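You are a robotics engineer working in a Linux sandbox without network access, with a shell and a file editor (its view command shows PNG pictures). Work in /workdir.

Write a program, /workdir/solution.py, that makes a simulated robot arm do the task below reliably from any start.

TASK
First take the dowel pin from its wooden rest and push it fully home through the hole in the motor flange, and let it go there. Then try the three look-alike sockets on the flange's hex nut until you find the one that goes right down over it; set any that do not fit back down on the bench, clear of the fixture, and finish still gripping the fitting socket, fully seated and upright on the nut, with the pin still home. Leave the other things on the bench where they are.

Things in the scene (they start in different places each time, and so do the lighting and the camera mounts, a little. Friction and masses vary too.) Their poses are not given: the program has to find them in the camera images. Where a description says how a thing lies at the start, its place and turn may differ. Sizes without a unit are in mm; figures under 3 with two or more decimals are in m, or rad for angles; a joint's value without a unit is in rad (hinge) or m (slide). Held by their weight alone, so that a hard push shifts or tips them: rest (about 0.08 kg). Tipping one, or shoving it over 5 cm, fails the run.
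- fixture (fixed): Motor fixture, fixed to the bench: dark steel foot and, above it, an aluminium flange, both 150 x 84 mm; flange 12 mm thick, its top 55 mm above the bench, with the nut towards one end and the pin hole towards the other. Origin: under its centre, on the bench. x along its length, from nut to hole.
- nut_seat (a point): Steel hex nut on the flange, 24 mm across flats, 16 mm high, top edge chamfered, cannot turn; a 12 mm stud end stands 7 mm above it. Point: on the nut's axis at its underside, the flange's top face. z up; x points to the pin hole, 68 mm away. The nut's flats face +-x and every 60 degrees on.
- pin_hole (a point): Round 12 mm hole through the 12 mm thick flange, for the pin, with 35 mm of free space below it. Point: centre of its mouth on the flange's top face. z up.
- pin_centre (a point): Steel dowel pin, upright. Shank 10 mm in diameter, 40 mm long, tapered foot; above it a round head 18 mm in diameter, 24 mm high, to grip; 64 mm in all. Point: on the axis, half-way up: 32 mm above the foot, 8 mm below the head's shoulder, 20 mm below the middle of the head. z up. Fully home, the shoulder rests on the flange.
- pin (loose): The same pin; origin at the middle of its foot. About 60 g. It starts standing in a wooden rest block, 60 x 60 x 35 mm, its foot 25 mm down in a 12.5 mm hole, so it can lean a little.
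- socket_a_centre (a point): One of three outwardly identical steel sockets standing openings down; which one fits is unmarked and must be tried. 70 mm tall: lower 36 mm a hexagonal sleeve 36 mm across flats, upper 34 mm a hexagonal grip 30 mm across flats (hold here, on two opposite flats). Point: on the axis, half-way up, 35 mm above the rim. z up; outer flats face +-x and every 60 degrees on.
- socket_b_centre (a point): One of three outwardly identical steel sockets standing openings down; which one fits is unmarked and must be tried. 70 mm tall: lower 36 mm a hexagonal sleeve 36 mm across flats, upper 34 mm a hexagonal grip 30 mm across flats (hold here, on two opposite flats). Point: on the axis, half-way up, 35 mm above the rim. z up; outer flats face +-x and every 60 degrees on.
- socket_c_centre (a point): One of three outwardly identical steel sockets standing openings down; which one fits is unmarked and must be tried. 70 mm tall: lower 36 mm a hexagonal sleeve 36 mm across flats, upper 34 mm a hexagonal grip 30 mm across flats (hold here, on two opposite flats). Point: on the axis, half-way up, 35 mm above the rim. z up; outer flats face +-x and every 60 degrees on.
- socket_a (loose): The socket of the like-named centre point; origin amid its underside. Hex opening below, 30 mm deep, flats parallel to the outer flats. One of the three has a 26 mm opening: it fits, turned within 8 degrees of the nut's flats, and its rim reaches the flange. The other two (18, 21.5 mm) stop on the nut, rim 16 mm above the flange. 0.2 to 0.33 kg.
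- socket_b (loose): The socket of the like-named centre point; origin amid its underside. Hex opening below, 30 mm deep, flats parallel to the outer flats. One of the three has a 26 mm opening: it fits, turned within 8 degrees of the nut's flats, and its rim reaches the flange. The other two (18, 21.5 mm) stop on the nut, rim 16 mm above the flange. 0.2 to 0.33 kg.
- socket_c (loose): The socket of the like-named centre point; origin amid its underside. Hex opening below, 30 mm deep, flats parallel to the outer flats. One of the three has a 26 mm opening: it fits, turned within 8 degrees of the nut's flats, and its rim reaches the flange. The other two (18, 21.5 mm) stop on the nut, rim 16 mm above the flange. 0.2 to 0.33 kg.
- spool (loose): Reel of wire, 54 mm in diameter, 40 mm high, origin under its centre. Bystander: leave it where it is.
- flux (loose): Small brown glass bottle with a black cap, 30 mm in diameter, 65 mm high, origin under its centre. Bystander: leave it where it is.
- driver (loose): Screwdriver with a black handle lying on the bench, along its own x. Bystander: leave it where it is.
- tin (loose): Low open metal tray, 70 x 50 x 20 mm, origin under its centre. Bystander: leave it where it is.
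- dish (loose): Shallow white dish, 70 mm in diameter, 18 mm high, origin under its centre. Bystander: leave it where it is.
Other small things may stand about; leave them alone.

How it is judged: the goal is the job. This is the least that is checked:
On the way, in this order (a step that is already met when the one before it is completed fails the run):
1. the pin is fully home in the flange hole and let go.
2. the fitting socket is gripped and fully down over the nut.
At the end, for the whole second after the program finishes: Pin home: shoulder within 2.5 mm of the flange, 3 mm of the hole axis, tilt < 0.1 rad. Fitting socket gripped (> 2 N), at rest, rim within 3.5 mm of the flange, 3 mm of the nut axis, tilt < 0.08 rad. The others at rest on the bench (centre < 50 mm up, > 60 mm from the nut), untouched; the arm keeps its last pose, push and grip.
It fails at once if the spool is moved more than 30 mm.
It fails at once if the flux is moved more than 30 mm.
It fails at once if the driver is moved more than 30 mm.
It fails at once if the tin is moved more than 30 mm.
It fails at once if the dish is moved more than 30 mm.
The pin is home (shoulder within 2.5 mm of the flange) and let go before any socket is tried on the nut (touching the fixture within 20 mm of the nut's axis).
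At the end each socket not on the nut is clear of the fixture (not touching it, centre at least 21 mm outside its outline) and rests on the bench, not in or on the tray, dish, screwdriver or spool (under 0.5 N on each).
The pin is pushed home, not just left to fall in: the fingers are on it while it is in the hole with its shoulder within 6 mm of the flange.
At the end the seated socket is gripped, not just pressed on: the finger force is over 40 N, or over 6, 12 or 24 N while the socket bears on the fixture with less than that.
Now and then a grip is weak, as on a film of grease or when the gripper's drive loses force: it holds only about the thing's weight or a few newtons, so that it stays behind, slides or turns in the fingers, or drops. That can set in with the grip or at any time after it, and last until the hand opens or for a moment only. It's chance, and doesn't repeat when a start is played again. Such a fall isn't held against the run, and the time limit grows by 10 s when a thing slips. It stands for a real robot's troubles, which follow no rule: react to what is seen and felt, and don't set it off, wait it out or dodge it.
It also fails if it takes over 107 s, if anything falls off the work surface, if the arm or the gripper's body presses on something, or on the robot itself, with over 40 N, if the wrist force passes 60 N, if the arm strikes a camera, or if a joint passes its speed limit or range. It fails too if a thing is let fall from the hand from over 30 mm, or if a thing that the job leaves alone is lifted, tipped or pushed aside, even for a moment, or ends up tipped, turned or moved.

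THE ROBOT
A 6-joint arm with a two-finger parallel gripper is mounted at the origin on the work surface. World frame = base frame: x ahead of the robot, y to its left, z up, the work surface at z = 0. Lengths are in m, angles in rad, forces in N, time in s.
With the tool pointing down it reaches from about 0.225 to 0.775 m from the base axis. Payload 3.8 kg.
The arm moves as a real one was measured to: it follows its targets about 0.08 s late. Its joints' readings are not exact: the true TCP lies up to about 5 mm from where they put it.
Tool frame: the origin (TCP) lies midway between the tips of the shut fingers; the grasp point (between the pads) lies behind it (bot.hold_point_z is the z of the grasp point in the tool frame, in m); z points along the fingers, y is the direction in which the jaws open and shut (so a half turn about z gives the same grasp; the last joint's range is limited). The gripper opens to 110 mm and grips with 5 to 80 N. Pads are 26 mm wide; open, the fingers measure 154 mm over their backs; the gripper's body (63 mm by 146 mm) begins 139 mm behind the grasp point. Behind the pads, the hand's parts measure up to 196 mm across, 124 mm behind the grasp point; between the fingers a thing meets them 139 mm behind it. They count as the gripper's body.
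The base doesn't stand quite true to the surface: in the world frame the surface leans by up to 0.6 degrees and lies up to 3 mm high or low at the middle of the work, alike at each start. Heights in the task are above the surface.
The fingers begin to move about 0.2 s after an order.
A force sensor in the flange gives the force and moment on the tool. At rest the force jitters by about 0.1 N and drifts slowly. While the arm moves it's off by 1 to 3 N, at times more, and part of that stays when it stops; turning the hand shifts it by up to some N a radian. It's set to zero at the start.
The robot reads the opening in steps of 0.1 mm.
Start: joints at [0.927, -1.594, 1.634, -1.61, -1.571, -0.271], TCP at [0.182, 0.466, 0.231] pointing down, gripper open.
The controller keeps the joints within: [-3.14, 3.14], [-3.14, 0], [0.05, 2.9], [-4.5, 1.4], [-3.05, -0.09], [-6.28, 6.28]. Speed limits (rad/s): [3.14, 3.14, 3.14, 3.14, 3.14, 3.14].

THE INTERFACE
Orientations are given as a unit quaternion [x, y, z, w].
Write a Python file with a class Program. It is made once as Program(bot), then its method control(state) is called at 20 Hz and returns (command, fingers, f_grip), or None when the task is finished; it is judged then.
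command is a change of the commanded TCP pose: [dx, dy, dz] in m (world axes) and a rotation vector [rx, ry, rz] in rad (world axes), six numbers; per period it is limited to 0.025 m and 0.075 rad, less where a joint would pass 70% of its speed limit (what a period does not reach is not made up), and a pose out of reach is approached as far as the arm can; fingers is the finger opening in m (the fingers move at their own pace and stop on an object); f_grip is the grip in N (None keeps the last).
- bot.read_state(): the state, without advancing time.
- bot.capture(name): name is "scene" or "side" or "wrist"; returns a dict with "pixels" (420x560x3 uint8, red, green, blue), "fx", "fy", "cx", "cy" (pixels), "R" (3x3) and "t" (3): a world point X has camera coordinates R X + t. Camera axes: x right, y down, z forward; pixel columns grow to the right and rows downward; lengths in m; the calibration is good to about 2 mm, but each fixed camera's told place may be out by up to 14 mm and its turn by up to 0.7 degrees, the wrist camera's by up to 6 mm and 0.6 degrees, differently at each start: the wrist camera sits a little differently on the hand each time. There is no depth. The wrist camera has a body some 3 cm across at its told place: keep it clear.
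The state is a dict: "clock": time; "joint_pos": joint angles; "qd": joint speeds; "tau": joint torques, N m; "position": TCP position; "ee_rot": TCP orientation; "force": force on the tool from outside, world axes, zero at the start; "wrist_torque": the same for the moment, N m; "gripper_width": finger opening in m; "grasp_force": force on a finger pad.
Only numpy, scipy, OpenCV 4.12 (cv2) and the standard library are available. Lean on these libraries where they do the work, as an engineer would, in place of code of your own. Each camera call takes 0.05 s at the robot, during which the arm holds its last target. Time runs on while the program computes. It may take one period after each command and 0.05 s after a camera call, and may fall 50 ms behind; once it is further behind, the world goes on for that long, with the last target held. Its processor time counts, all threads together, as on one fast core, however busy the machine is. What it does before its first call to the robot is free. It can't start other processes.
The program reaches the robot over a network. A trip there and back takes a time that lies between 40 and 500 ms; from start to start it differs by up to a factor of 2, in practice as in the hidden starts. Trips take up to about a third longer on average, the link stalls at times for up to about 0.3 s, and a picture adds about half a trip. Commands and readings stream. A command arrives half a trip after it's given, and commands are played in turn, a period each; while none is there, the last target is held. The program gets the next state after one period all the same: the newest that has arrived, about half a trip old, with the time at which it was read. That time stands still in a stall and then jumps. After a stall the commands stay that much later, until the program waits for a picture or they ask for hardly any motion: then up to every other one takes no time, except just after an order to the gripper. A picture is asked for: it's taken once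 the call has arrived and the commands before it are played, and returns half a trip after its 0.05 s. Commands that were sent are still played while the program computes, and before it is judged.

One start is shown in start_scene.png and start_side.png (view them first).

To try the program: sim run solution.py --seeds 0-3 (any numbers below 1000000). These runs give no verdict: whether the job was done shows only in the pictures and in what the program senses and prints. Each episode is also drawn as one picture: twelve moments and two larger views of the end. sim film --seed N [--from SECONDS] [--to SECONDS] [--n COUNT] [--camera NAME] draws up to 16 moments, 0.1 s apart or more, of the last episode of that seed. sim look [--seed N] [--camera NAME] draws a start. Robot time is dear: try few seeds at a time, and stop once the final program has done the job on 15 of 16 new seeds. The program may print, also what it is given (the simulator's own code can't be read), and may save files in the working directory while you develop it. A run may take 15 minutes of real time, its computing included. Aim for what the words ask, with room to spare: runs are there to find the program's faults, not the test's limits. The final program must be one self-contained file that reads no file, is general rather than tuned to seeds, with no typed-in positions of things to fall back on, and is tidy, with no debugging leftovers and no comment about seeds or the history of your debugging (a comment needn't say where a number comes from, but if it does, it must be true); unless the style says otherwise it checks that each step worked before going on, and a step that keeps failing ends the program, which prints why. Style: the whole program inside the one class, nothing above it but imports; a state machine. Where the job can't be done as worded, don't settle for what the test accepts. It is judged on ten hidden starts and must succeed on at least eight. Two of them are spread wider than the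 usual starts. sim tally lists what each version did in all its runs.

View /workdir/start_scene.png

View /workdir/start_side.png

```bash
cd /workdir; ls -la; sim --help; sim run --help; sim look --help; sim film --help; nproc; python3 -c "import numpy, scipy, cv2; print(numpy.__version__, scipy.__version__, cv2.__version__)"
```

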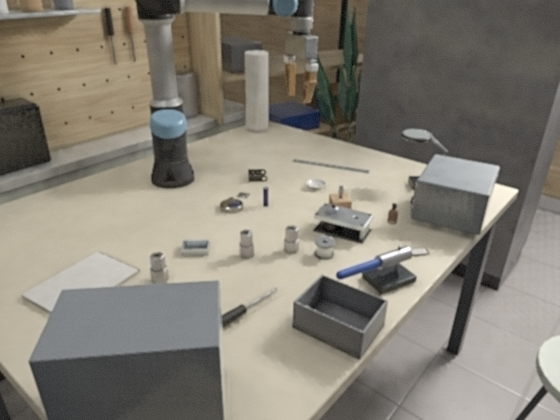

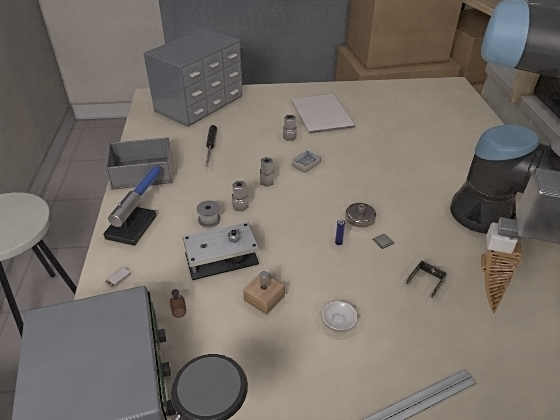

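```text
total 616
drwxr-xr-x  3 agent agent   4096 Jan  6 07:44 .
drwxr-xr-x 23 root  root    4096 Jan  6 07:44 ..
drwxr-xr-x  2 agent agent   4096 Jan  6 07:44 pics
-rw-r--r--  1 agent agent 309626 Jan  1  1970 start_scene.png
-rw-r--r--  1 agent agent 303404 Jan  1  1970 start_side.png
usage: sim [-h] {run,look,film,tally} ...

positional arguments:
  {run,look,film,tally}

options:
  -h, --help            show this help message and exit
usage: sim run [-h] [--seeds SEEDS] [--film] program

positional arguments:
  program

options:
  -h, --help     show this help message and exit
  --seeds SEEDS
  --film
usage: sim look [-h] [--seed SEED] [--camera CAMERA]

options:
  -h, --help       show this help message and exit
  --seed SEED
  --camera CAMERA
usage: sim film [-h] [--seed SEED] [--from START] [--to STOP] [--n N]
                [--camera CAMERA]

options:
  -h, --help       show this help message and exit
  --seed SEED
  --from START
  --to STOP
  --n N
  --camera CAMERA
4
2.3.5 1.16.1 4.12.0
```

```bash
cd /workdir; for s in 0 1 2 3; do sim look --seed $s; done; sim look --seed 0 --camera wrist; ls pics; sim tally
```

```text
picture: /workdir/pics/look_1.png
picture: /workdir/pics/look_2.png
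picture: /workdir/pics/look_3.png
picture: /workdir/pics/look_4.png
picture: /workdir/pics/look_5.png
look_1.png
look_2.png
look_3.png
look_4.png
look_5.png
no runs yet
```

```bash
cd /workdir; python3 -c "
import cv2,numpy as np
im=[cv2.imread(f'pics/look_{i}.png') for i in range(1,6)]
print([i.shape for i in im])
"
```

View /workdir/pics/look_1.png

View /workdir/pics/look_5.png

```text
[(420, 560, 3), (420, 560, 3), (420, 560, 3), (420, 560, 3), (420, 560, 3)]
```

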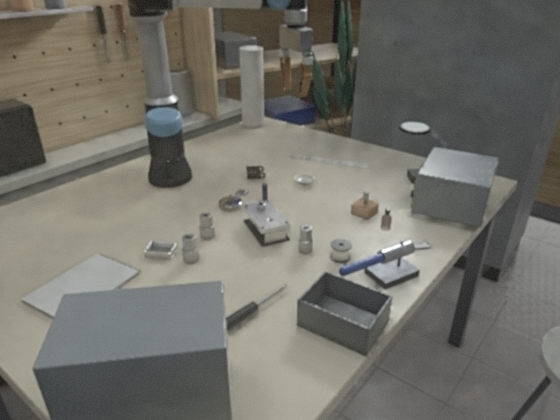

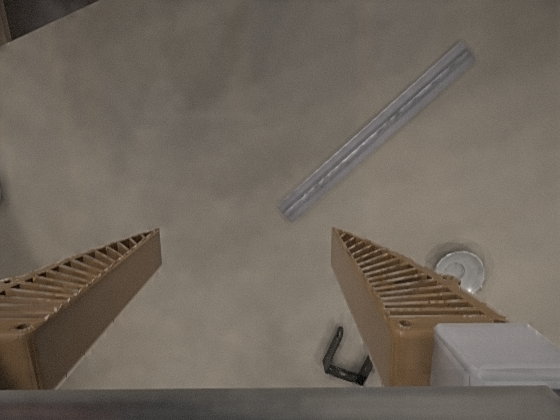

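```bash
cd /workdir; for s in 0 1 2 3 4 5 6 7 8 9 10 11; do sim look --seed $s --camera side; done >/dev/null; python3 -c "
import cv2,numpy as np
im=[cv2.imread(f'pics/look_{i}.png') for i in range(6,18)]
cv2.imwrite('m.png',np.vstack([np.hstack(im[i*3:i*3+3]) for i in range(4)]))
"
```

View /workdir/m.png

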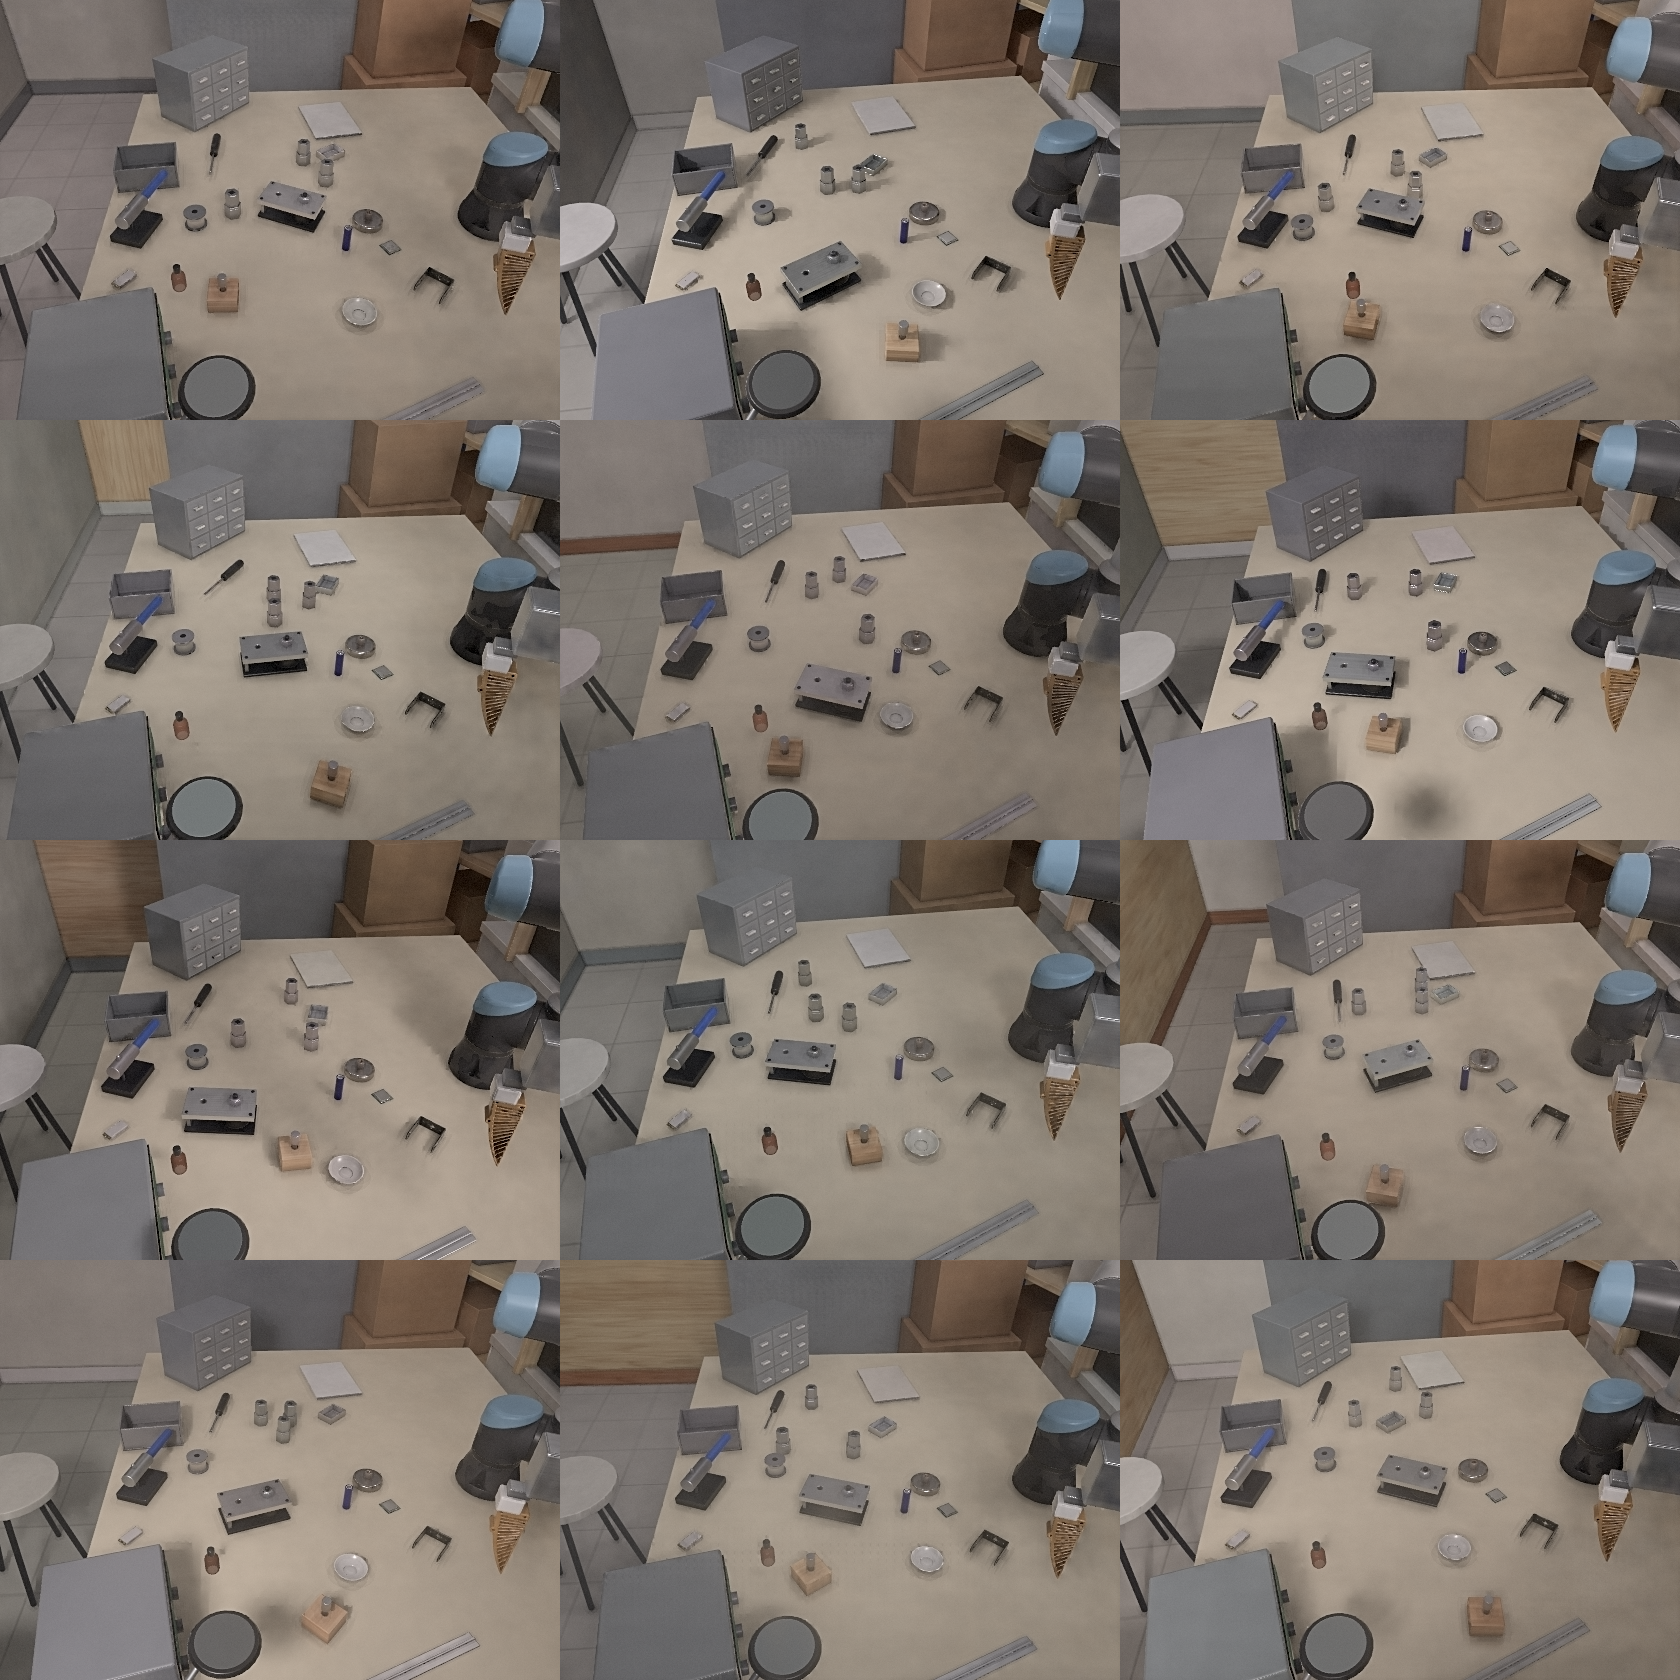

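```bash
mkdir -p /workdir/dev /workdir/data; cd /workdir; cat > dev/probe.py <<'E'
import numpy as np, pickle, time
from scipy.spatial.transform import Rotation as Ro
class Program:
    def __init__(s,bot):
        s.bot=bot; s.g=s.run(); s.log=[]; s.caps=[]
        print([a for a in dir(bot) if not a.startswith('_')], bot.hold_point_z)
    def control(s,st):
        s.st=st; s.log.append((dict(st), getattr(s,'p',None)))
        return next(s.g,None)
    def cap(s,n):
        c=s.bot.capture(n); c['name']=n; c['st']=s.bot.read_state(); c['st0']=s.st; s.caps.append(c); return c
    def move(s,p,R,w=0.11):
        p=np.array(p); p0=s.p.copy(); R0=s.R; rv=(R*R0.inv()).as_rotvec()
        n=int(max(np.linalg.norm(p-p0)/0.018*1.5,np.linalg.norm(rv)/0.06*1.5,6))
        a0=0
        for i in range(1,n+1):
            u=i/n; a=u*u*(3-2*u)
            s.p=p0+(p-p0)*a
            yield np.r_[(p-p0)*(a-a0),rv*(a-a0)],w,None
            a0=a
        s.R=R
        for i in range(8): yield np.zeros(6),w,None
    def run(s):
        st=s.st; print(st)
        s.p=np.array(st['position']); s.R=Ro.from_quat(st['ee_rot']); print(s.R.as_matrix())
        for n in ['scene','side','wrist']:
            c=s.cap(n); print(n,{k:v for k,v in c.items() if k in('fx','fy','cx','cy','R','t')}, -c['R'].T@c['t'], c['st']['clock'])
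        M=s.R.as_matrix(); print('cam in tool',M.T@(-c['R'].T@c['t']-s.p),M.T@c['R'].T)
        D=lambda y:Ro.from_euler('z',y)*Ro.from_euler('x',np.pi)
        y0=np.arctan2(M[1,0],M[0,0]); print('yaw',y0)
        for p in [(.4,.25,.23),(.45,.1,.23),(.45,-.05,.23),(.45,-.2,.23),(.45,-.2,.13),(.5,.05,.13),(.5,.2,.13)]:
            yield from s.move(p,D(y0))
            c=s.cap('wrist'); print(s.p,c['st']['position'],c['st']['clock'],c['st']['joint_pos'],c['st']['force'])
        yield from s.move(s.p,D(y0),0.0)
        for i in range(30): yield np.zeros(6),0.0,None
        s.cap('wrist')
        pickle.dump((s.caps,s.log),open(f'data/probe_{int(time.time())}.pk','wb'))
E
sim run dev/probe.py --seeds 0; ls data
```

```text
seed 0: ran (14.04 s)
  peaks (forces smoothed over 0.04 s; joint_speed as a share of its limit): {'wrist_N': 3.38, 'joint_speed': 0.28}
  printed:
    ['Unreachable', 'capture', 'hold_point_z', 'read_state'] -0.0189
    {'clock': 0.0, 'joint_pos': array([ 0.9267  , -1.594296,  1.633812, -1.610304, -1.5708  , -0.271308]), 'qd': array([ 4.04452050e-04, -2.48503671e-04, -5.02748101e-04, -5.83166655e-05,
           -6.41396371e-04,  4.20794865e-05]), 'tau': array([ 5.85770100e-02, -2.36390524e+01, -2.45777976e+01, -2.83724254e+00,
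           -2.52583570e-03,  4.99764796e-03]), 'position': array([0.18210102, 0.4656547 , 0.23109558]), 'ee_rot': array([-5.63820159e-01,  8.25897589e-01, -3.07891183e-06, -3.35071473e-06]), 'force': array([0., 0., 0.]), 'wrist_torque': array([-8.64900026e-05, -1.21694197e-03,  7.36140852e-04]), 'grasp_force': 0.0, 'gripper_width': 0.11043300000000002}
    [[-3.64213656e-01 -9.31315421e-01 -2.06278931e-06]
     [-9.31315421e-01  3.64213656e-01 -8.86413274e-06]
     [ 9.00659955e-06 -1.30733070e-06 -1.00000000e+00]]
    scene {'fx': 463.2929758918976, 'fy': 463.2929758918976, 'cx': 283.38106187904225, 'cy': 210.30104219505586, 'R': array([[ 0.78417573,  0.6205125 ,  0.00571543],
           [ 0.29580223, -0.36569317, -0.8824792 ],
           [-0.54549928,  0.69370941, -0.47031669]]), 't': array([-0.3967946 , -0.09055958,  1.62571979])} [ 1.2247734  -0.91467813  0.68695405] 0.175
    side {'fx': 485.50368711097104, 'fy': 485.50368711097104, 'cx': 278.48837547800696, 'cy': 204.50448156002946, 'R': array([[-0.99699854,  0.07457714,  0.02078862],
           [ 0.03146275,  0.63563215, -0.77135068],
           [-0.07073905, -0.76838143, -0.63607073]]), 't': array([0.51738583, 0.03341854, 1.20054068])} [0.59970657 0.86264611 0.77865046] 0.3917
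    wrist {'fx': 353.5366536964325, 'fy': 353.5366536964325, 'cx': 277.47546765024197, 'cy': 207.84240781111606, 'R': array([[ 9.31378237e-01, -3.64052729e-01,  4.35510210e-04],
           [-3.56164500e-01, -9.10948315e-01,  2.08134611e-01],
           [-7.53752456e-02, -1.94007160e-01, -9.78100094e-01]]), 't': array([-0.02227169,  0.46238129,  0.56065915])} [0.22768699 0.52186928 0.45215292] 0.6333
    cam in tool [-0.06895455 -0.02198109 -0.22105793] [[-1.72748985e-04  9.78102063e-01  2.08125744e-01]
     [-9.99999891e-01 -7.85970016e-05 -4.60649775e-04]
     [-4.34204435e-04 -2.08125801e-01  9.78101969e-01]]
    yaw -1.9435846535803871
    [0.4  0.25 0.23] [0.40000333 0.25000333 0.23000988] 2.525 [ 0.270552 -1.663764  1.701672 -1.60872  -1.570788 -0.927444] [-0.85130009  0.58016743 -0.84350659]
    [0.45 0.1  0.23] [0.4499998  0.10000447 0.23000875] 3.8 [-0.076272 -1.690356  1.725204 -1.605648 -1.570788 -1.27428 ] [-0.84931137  0.64578546 -0.41176776]
    [ 0.45 -0.05  0.23] [ 0.45000327 -0.04999672  0.23000698] 5.0417 [-0.41112  -1.710816  1.742796 -1.60278  -1.570776 -1.609116] [-0.7706167   0.32323749 -0.39084065]
    [ 0.45 -0.2   0.23] [ 0.45000452 -0.19999702  0.23000358] 6.275 [-0.693816 -1.61268   1.654332 -1.61244  -1.570776 -1.891812] [ 0.0963294   0.59234339 -0.35958289]
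    [ 0.45 -0.2   0.13] [ 0.45000074 -0.1999992   0.13000155] 7.3083 [-0.693816 -1.571652  1.873932 -1.873068 -1.570788 -1.891812] [-0.33392525  0.31804786  0.14226386]
    [0.5  0.05 0.13] [0.50000358 0.05000206 0.1300115 ] 8.9917 [-0.170268 -1.547196  1.84914  -1.872756 -1.570788 -1.368264] [-0.41793421 -0.22129384 -0.26327619]
    [0.5  0.2  0.13] [0.50000135 0.20000488 0.13000222] 10.2417 [ 0.129036 -1.461012  1.756464 -1.866252 -1.570788 -1.06896 ] [-0.05528395 -0.47678153  0.47348472]
seed 0 drawn, picture: /workdir/pics/film_1_0.png
1 run
probe_1799221639.pk
```

```bash
cd /workdir; python3 -c "
import cv2,numpy as np,pickle,glob
caps,log=pickle.load(open(glob.glob('data/probe*')[0],'rb'))
im=[c['pixels'][...,::-1] for c in caps[2:]]
cv2.imwrite('m.png',np.vstack([np.hstack(im[i*3:i*3+3]) for i in range(3)]))
for st,p in log[:40]: print(st['clock'],st['position'].round(4),None if p is None else p.round(4),st['force'].round(1))
for st,p in log[-32:]: print(st['clock'],st['gripper_width'],st['grasp_force'])
"
```

View /workdir/m.png

```text
0.0 [0.1821 0.4657 0.2311] None [0. 0. 0.]
0.6667 [0.1821 0.4657 0.2311] [0.1831 0.4646 0.2311] [-0.1  0.1  0.1]
0.725 [0.1821 0.4657 0.2311] [0.1861 0.4617 0.2311] [ 0.  -0.1 -0. ]
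0.775 [0.1821 0.4657 0.2311] [0.1908 0.4571 0.2311] [-0.2 -0.  -0.1]
0.825 [0.1824 0.4654 0.2311] [0.1971 0.4509 0.231 ] [-0.6  0.5  0.1]
0.875 [0.1837 0.4641 0.2311] [0.2048 0.4432 0.231 ] [-0.8  0.8  0. ]
0.925 [0.1861 0.4616 0.231 ] [0.2137 0.4344 0.2309] [-1.2  1.2 -0.7]
0.975 [0.1903 0.4575 0.231 ] [0.2238 0.4244 0.2309] [-1.8  1.5 -0.3]
1.025 [0.1962 0.4517 0.231 ] [0.2348 0.4135 0.2308] [ 0.   1.8 -0.2]
1.075 [0.2036 0.4444 0.231 ] [0.2465 0.4019 0.2308] [-1.6  1.6 -0.1]
1.1167 [0.2108 0.4374 0.2309] [0.2588 0.3897 0.2307] [-1.8  1.7 -0.4]
1.175 [0.2222 0.4262 0.2309] [0.2715 0.3771 0.2306] [-0.8  0.5 -0.2]
1.225 [0.2329 0.4156 0.2309] [0.2845 0.3643 0.2306] [-0.6  0.6 -0.2]
1.275 [0.2445 0.4042 0.2308] [0.2976 0.3514 0.2305] [-1.3  0.7  0.2]
1.325 [0.2567 0.3922 0.2308] [0.3106 0.3385 0.2304] [-1.4  0.7 -0.2]
1.375 [0.2693 0.3797 0.2307] [0.3233 0.3259 0.2304] [-0.8  1.4 -1.3]
1.425 [0.2822 0.367  0.2307] [0.3356 0.3137 0.2303] [-0.3  0.5 -1. ]
1.475 [0.2952 0.3541 0.2306] [0.3473 0.3021 0.2303] [-0.8  0.7 -0.2]
1.525 [0.3082 0.3413 0.2306] [0.3583 0.2913 0.2302] [-0.9  0.7  0.3]
1.575 [0.3209 0.3287 0.2305] [0.3684 0.2813 0.2302] [-0.6  0.7 -0.1]
1.6167 [0.3312 0.3185 0.2304] [0.3773 0.2724 0.2301] [-0.2  0.4  0.4]
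1.675 [0.345  0.3048 0.2303] [0.3851 0.2648 0.2301] [-0.5 -0.2 -0.1]
1.725 [0.3561 0.2938 0.2302] [0.3913 0.2586 0.23  ] [ 0.2  0.8 -0.7]
1.775 [0.3662 0.2837 0.2302] [0.396  0.2539 0.23  ] [-0.1  0.7 -0.3]
1.825 [0.3754 0.2746 0.2301] [0.399 0.251 0.23 ] [ 0.4 -0.   0.1]
1.875 [0.3833 0.2667 0.2301] [0.4  0.25 0.23] [ 0.4 -0.1 -0.5]
1.925 [0.3898 0.2602 0.23  ] [0.4  0.25 0.23] [ 1.3 -0.  -0.5]
1.9667 [0.394 0.256 0.23 ] [0.4  0.25 0.23] [ 1.1 -0.5 -0.4]
2.025 [0.3979 0.252  0.23  ] [0.4  0.25 0.23] [ 0.6 -0.  -0.8]
2.075 [0.3995 0.2505 0.2299] [0.4  0.25 0.23] [ 0.1 -0.3 -0.7]
2.125 [0.4    0.25   0.2299] [0.4  0.25 0.23] [-0.7  0.3 -0.9]
2.175 [0.4    0.2499 0.2299] [0.4  0.25 0.23] [-0.8  0.6 -0.9]
2.225 [0.4  0.25 0.23] [0.4  0.25 0.23] [-0.9  0.8 -0.8]
2.275 [0.4  0.25 0.23] [0.4  0.25 0.23] [-0.9  0.9 -0.8]
2.5667 [0.4  0.25 0.23] [0.4008 0.2475 0.23  ] [-0.7  0.5 -0.8]
2.6167 [0.4  0.25 0.23] [0.4032 0.2404 0.23  ] [-0.7  0.7 -0.9]
2.6667 [0.4  0.25 0.23] [0.4068 0.2297 0.23  ] [-1.   1.4 -0.9]
2.7167 [0.4003 0.2491 0.23  ] [0.4113 0.2161 0.23  ] [-0.8  1.7 -1.1]
2.7667 [0.4013 0.246  0.23  ] [0.4165 0.2005 0.23  ] [-0.7  3.5 -0.9]
2.8083 [0.4031 0.2407 0.23  ] [0.4221 0.1836 0.23  ] [-1.   2.5 -0.5]
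10.8917 0.004061 0.0
10.9417 0.0014410000000000002 0.0
10.9917 0.000524 0.0
11.0417 0.000393 0.0
11.0917 0.000393 0.0
11.1417 0.000393 0.0
11.1917 0.000393 0.0
11.2417 0.000393 0.0
11.2833 0.000393 0.0
11.3333 0.000393 0.0
11.3917 0.000393 0.0
11.4417 0.000393 0.0
11.4917 0.000393 0.0
11.5417 0.000393 0.0
11.5917 0.000393 0.0
11.6417 0.000393 0.0
11.6917 0.000393 0.0
11.725 0.000393 0.0
11.7917 0.000393 0.0
11.8417 0.000393 0.0
11.875 0.000393 0.0
11.9417 0.000393 0.0
11.9917 0.000393 0.0
12.0417 0.000393 0.0
12.0917 0.000393 0.0
12.1417 0.000393 0.0
12.1917 0.000393 0.0
12.2333 0.000393 0.0
12.2917 0.000393 0.0
12.3417 0.000393 0.0
12.4 0.000393 0.0
12.45 0.000393 0.0
```

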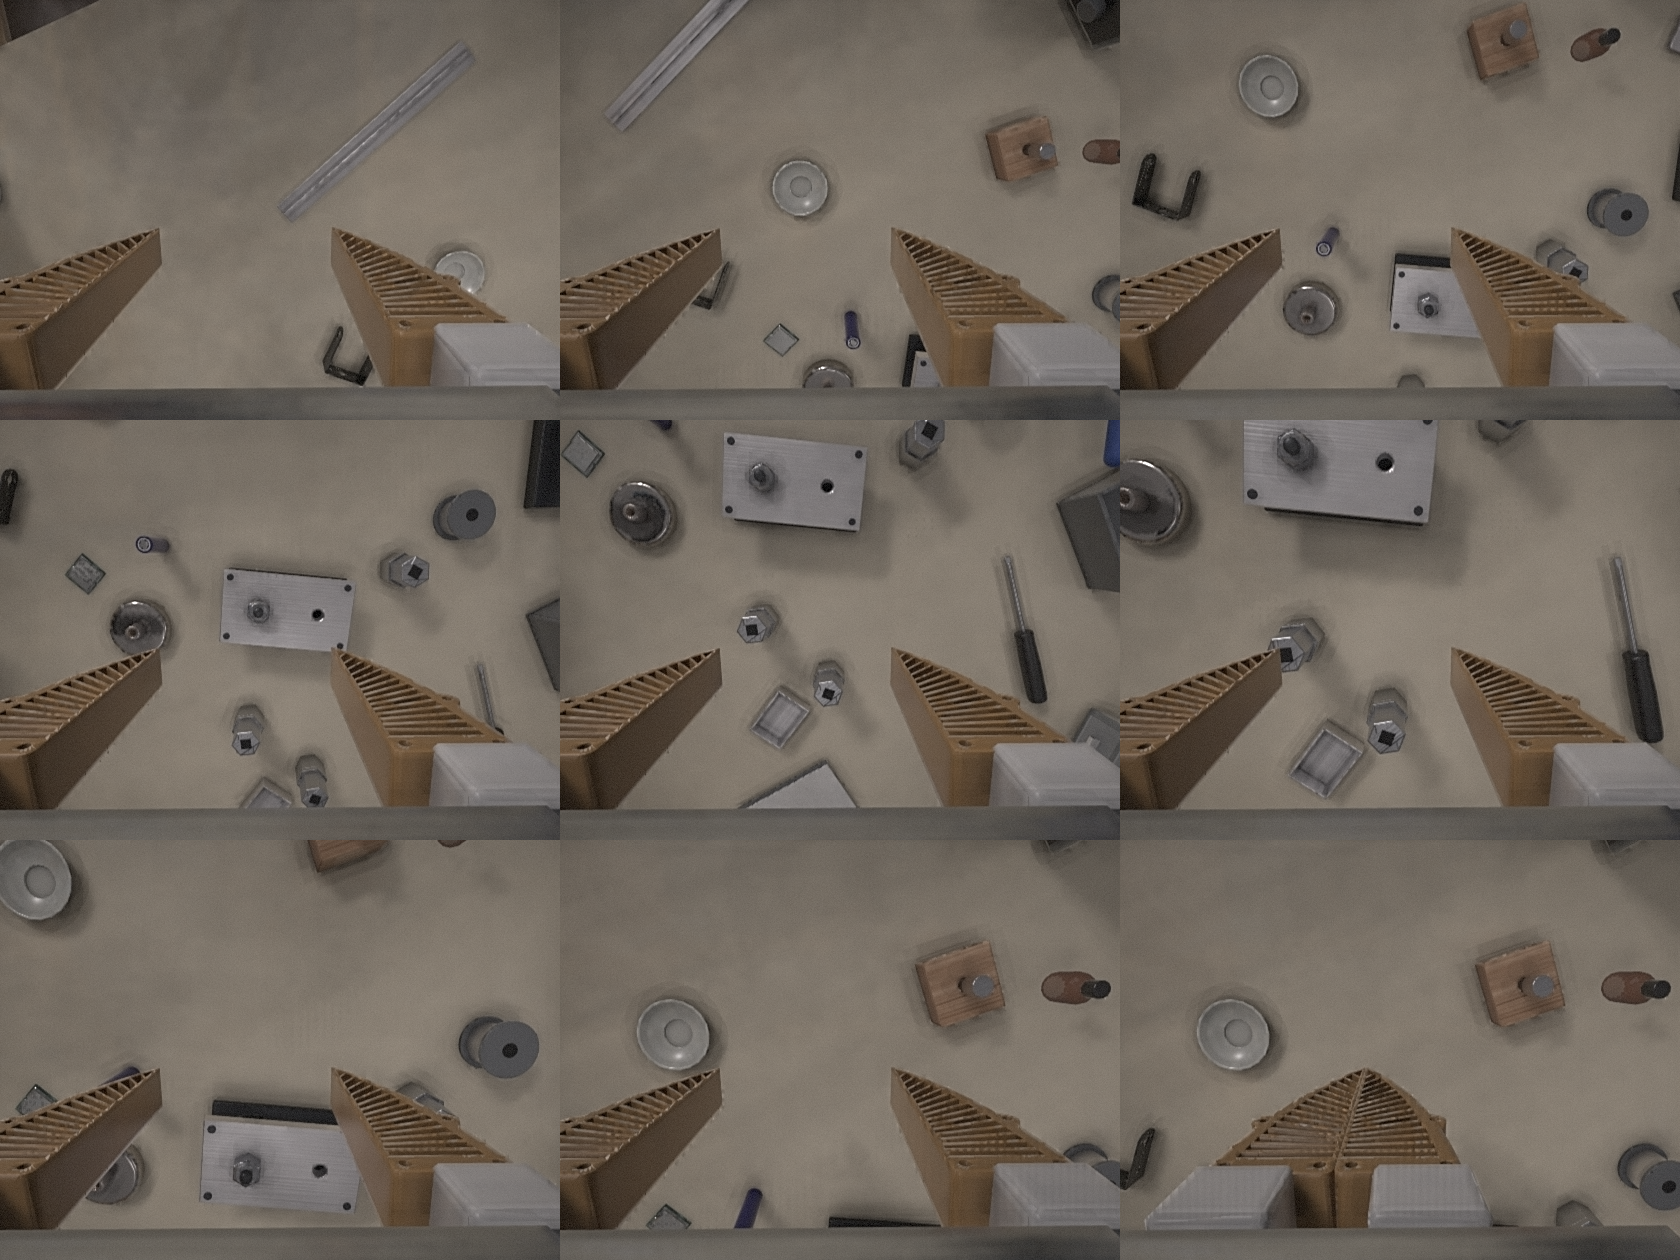

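```bash
cd /workdir; python3 -c "
import cv2,numpy as np,pickle,glob
caps,log=pickle.load(open(glob.glob('data/probe*')[0],'rb'))
im=[c['pixels'][...,::-1] for c in caps[2:]]
def cr(i,x,y,r=70): return cv2.resize(cv2.getRectSubPix(np.ascontiguousarray(im[i]),(2*r,2*r),(x,y)),(560,560),interpolation=cv2.INTER_CUBIC)
cv2.imwrite('m.png',np.vstack([np.hstack([cr(3,288,190,75),cr(5,220,250),cr(6,280,325,85)]),np.hstack([cr(7,405,145),cr(4,230,230),cr(8,245,260)])]))
for st,p in log[-50:-30]: print(st['clock'],st['gripper_width'],st['grasp_force'])
"
```

View /workdir/m.png

View /workdir/pics/film_1_0.png

```text
9.7333 0.11004000000000001 0.0
9.7833 0.11004000000000001 0.0
9.8417 0.11004000000000001 0.0
9.8833 0.11004000000000001 0.0
9.9333 0.11004000000000001 0.0
9.9917 0.11004000000000001 0.0
10.2917 0.11004000000000001 0.0
10.3417 0.11004000000000001 0.0
10.3833 0.11004000000000001 0.0
10.4417 0.11004000000000001 0.0
10.4917 0.11004000000000001 0.0
10.5333 0.11004000000000001 0.0
10.5917 0.10519300000000001 0.0
10.6333 0.09301000000000001 0.0
10.675 0.077683 0.0
10.7417 0.050828000000000005 0.0
10.7833 0.033667 0.0
10.8417 0.011659000000000001 0.0
10.8917 0.004061 0.0
10.9417 0.0014410000000000002 0.0
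```

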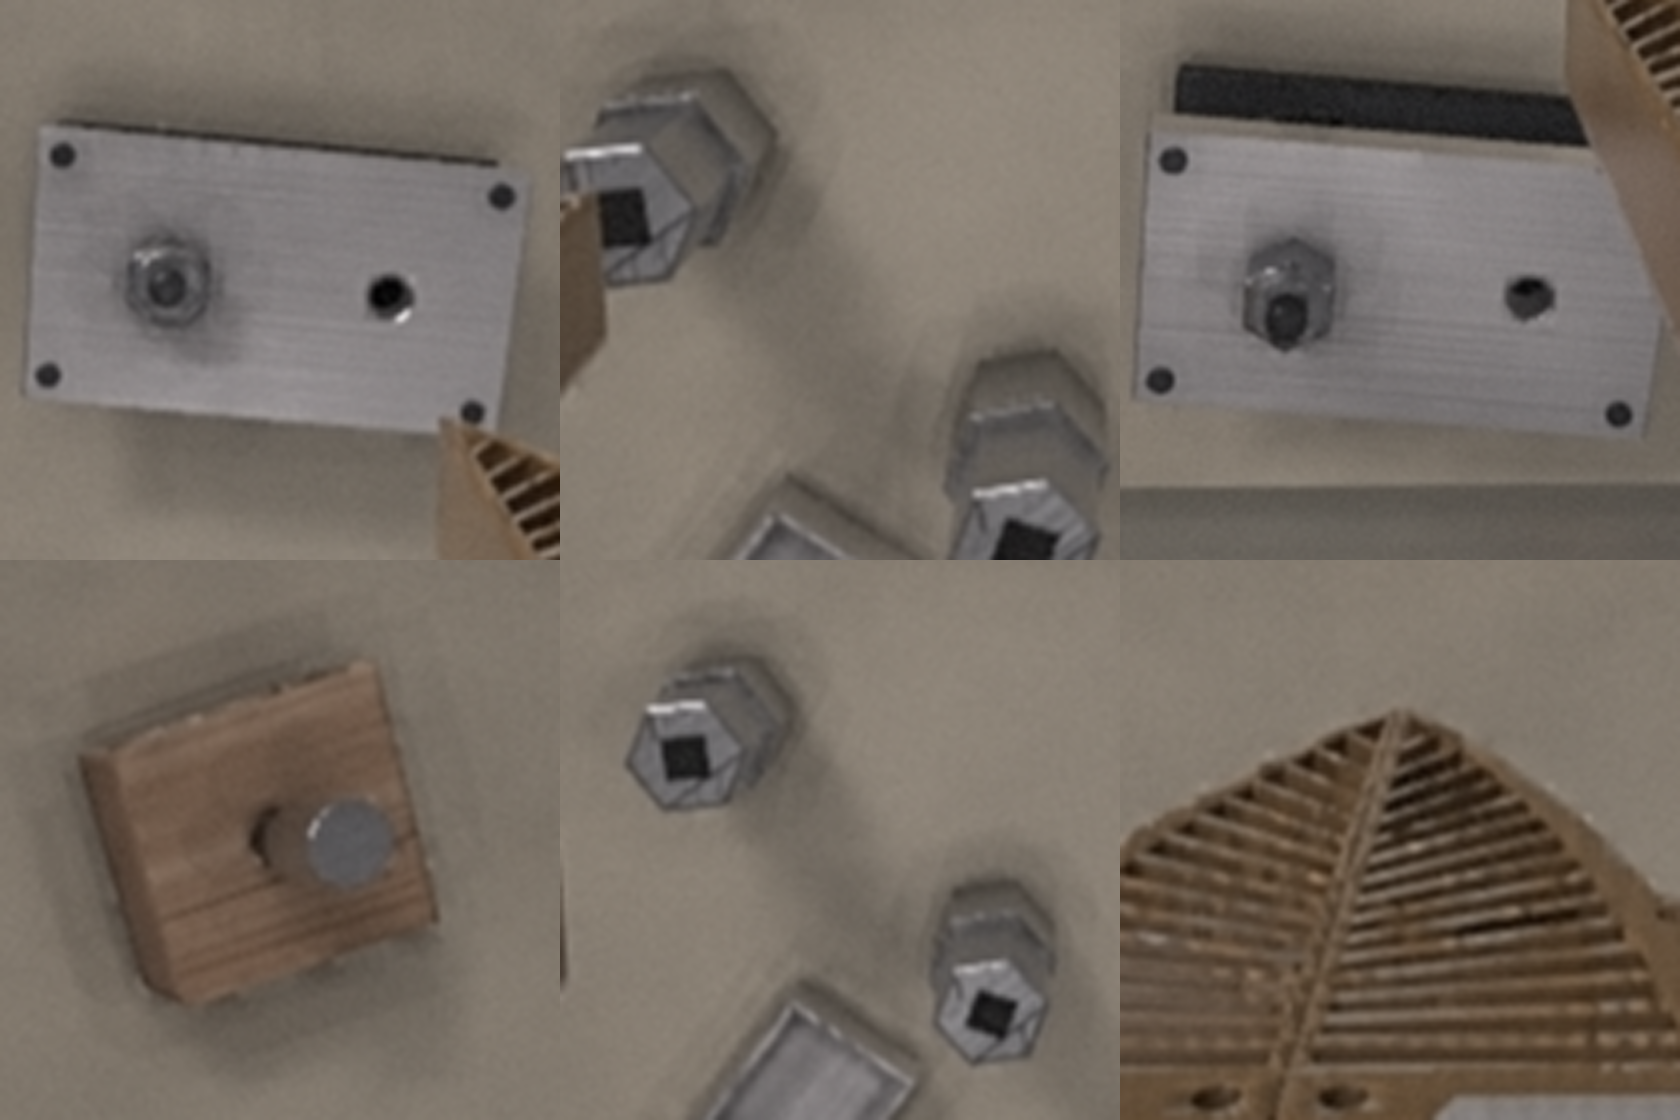

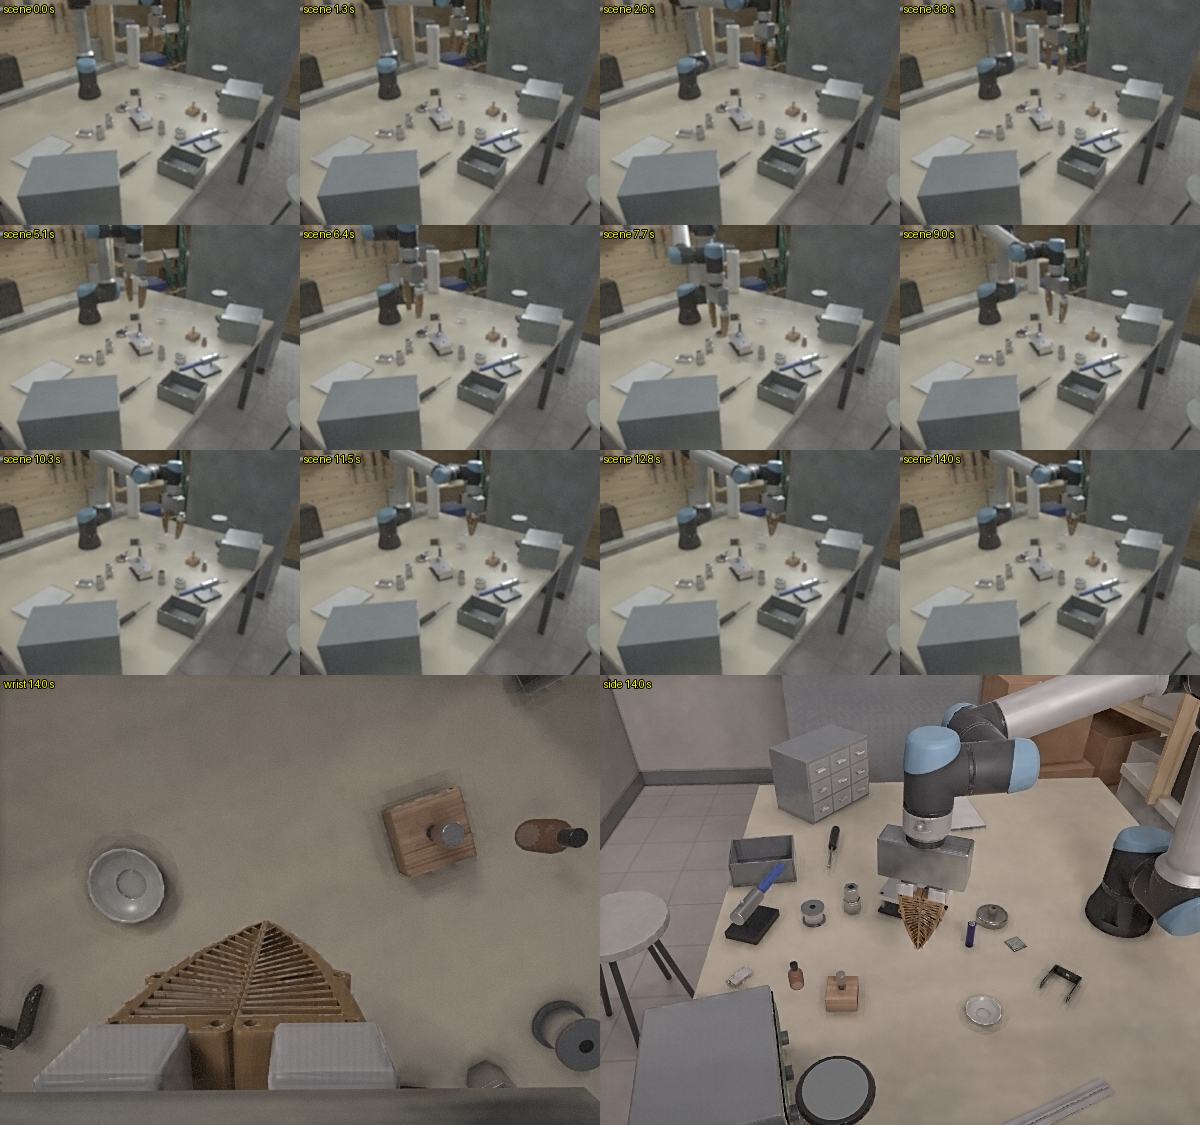

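```bash
cd /workdir; cat > dev/u.py <<'E'
import cv2,numpy as np,pickle,glob
from scipy.spatial.transform import Rotation as Ro
np.set_printoptions(precision=4,suppress=True,linewidth=170)
def ray(c,u,v): return -c['R'].T@c['t'], c['R'].T@np.array([(u-c['cx'])/c['fx'],(v-c['cy'])/c['fy'],1])
def onz(c,u,v,z):
    o,d=ray(c,u,v); return o+d*(z-o[2])/d[2]
def tri(*rs):
    A=0;b=0
    for o,d in rs:
        d=d/np.linalg.norm(d);M=np.eye(3)-np.outer(d,d);A=A+M;b=b+M@o
    return np.linalg.solve(A,b)
def mont(im,n,fn='m.png'):
    im=list(im)
    while len(im)%n: im.append(np.zeros_like(im[0]))
    cv2.imwrite(fn,np.vstack([np.hstack(im[i:i+n]) for i in range(0,len(im),n)])[...,::-1])
E
cd dev; python3 -c "
from u import *
caps,log=pickle.load(open(glob.glob('../data/probe*')[0],'rb'))
print('fix',onz(caps[5],288,190,.055),'pin',onz(caps[9],421,146,.074),'sock',onz(caps[6],192,209,.07),onz(caps[6],268,273,.07),onz(caps[5],415,152,.07))
print('lamp',tri(ray(caps[0],414,127),ray(caps[1],218,385)))
print('scope',tri(ray(caps[0],431,152),ray(caps[1],170,440)),tri(ray(caps[0],415,180),ray(caps[1],152,289)))
print('iron',tri(ray(caps[0],341,271),ray(caps[1],163,174)),tri(ray(caps[0],412,247),ray(caps[1],122,221)))
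print('batt',tri(ray(caps[0],265,184),ray(caps[1],348,227)))
print('drawers',onz(caps[1],198,131,0),onz(caps[1],248,108,0), 'bin',onz(caps[1],178,187,0))
for u,v in [(303,165),(232,215),(241,140),(301,150),(275,125),(307,220),(315,225)]: print(onz(caps[1],u,v,0))
for u,v in [(222,305),(342,350),(330,375),(265,355),(325,370),(365,365)]: print(onz(caps[1],u,v,0))
"
```

```text
fix [ 0.4837 -0.0574  0.055 ] pin [0.6453 0.2064 0.074 ] sock [ 0.378  -0.1863  0.07  ] [ 0.4283 -0.2866  0.07  ] [ 0.625  -0.0661  0.07  ]
lamp [0.6406 0.5291 0.2079]
scope [0.7051 0.5556 0.1266] [0.7618 0.2964 0.1302]
iron [ 0.7937 -0.1413  0.0613] [0.871  0.0456 0.0682]
batt [0.3695 0.088  0.0732]
drawers [ 0.7334 -0.4437  0.    ] [ 0.5766 -0.5841  0.    ] bin [ 0.7707 -0.1628  0.    ]
[ 0.4315 -0.2481  0.    ]
[ 0.6299 -0.0433  0.    ]
[ 0.6027 -0.3865  0.    ]
[ 0.4286 -0.3245  0.    ]
[ 0.4948 -0.4705  0.    ]
[ 0.4482 -0.0155  0.    ]
[0.4312 0.0036 0.    ]
[0.6502 0.2329 0.    ]
[0.427  0.3509 0.    ]
[0.4573 0.4003 0.    ]
[0.5701 0.3528 0.    ]
[0.4647 0.3899 0.    ]
[0.3909 0.3844 0.    ]
```

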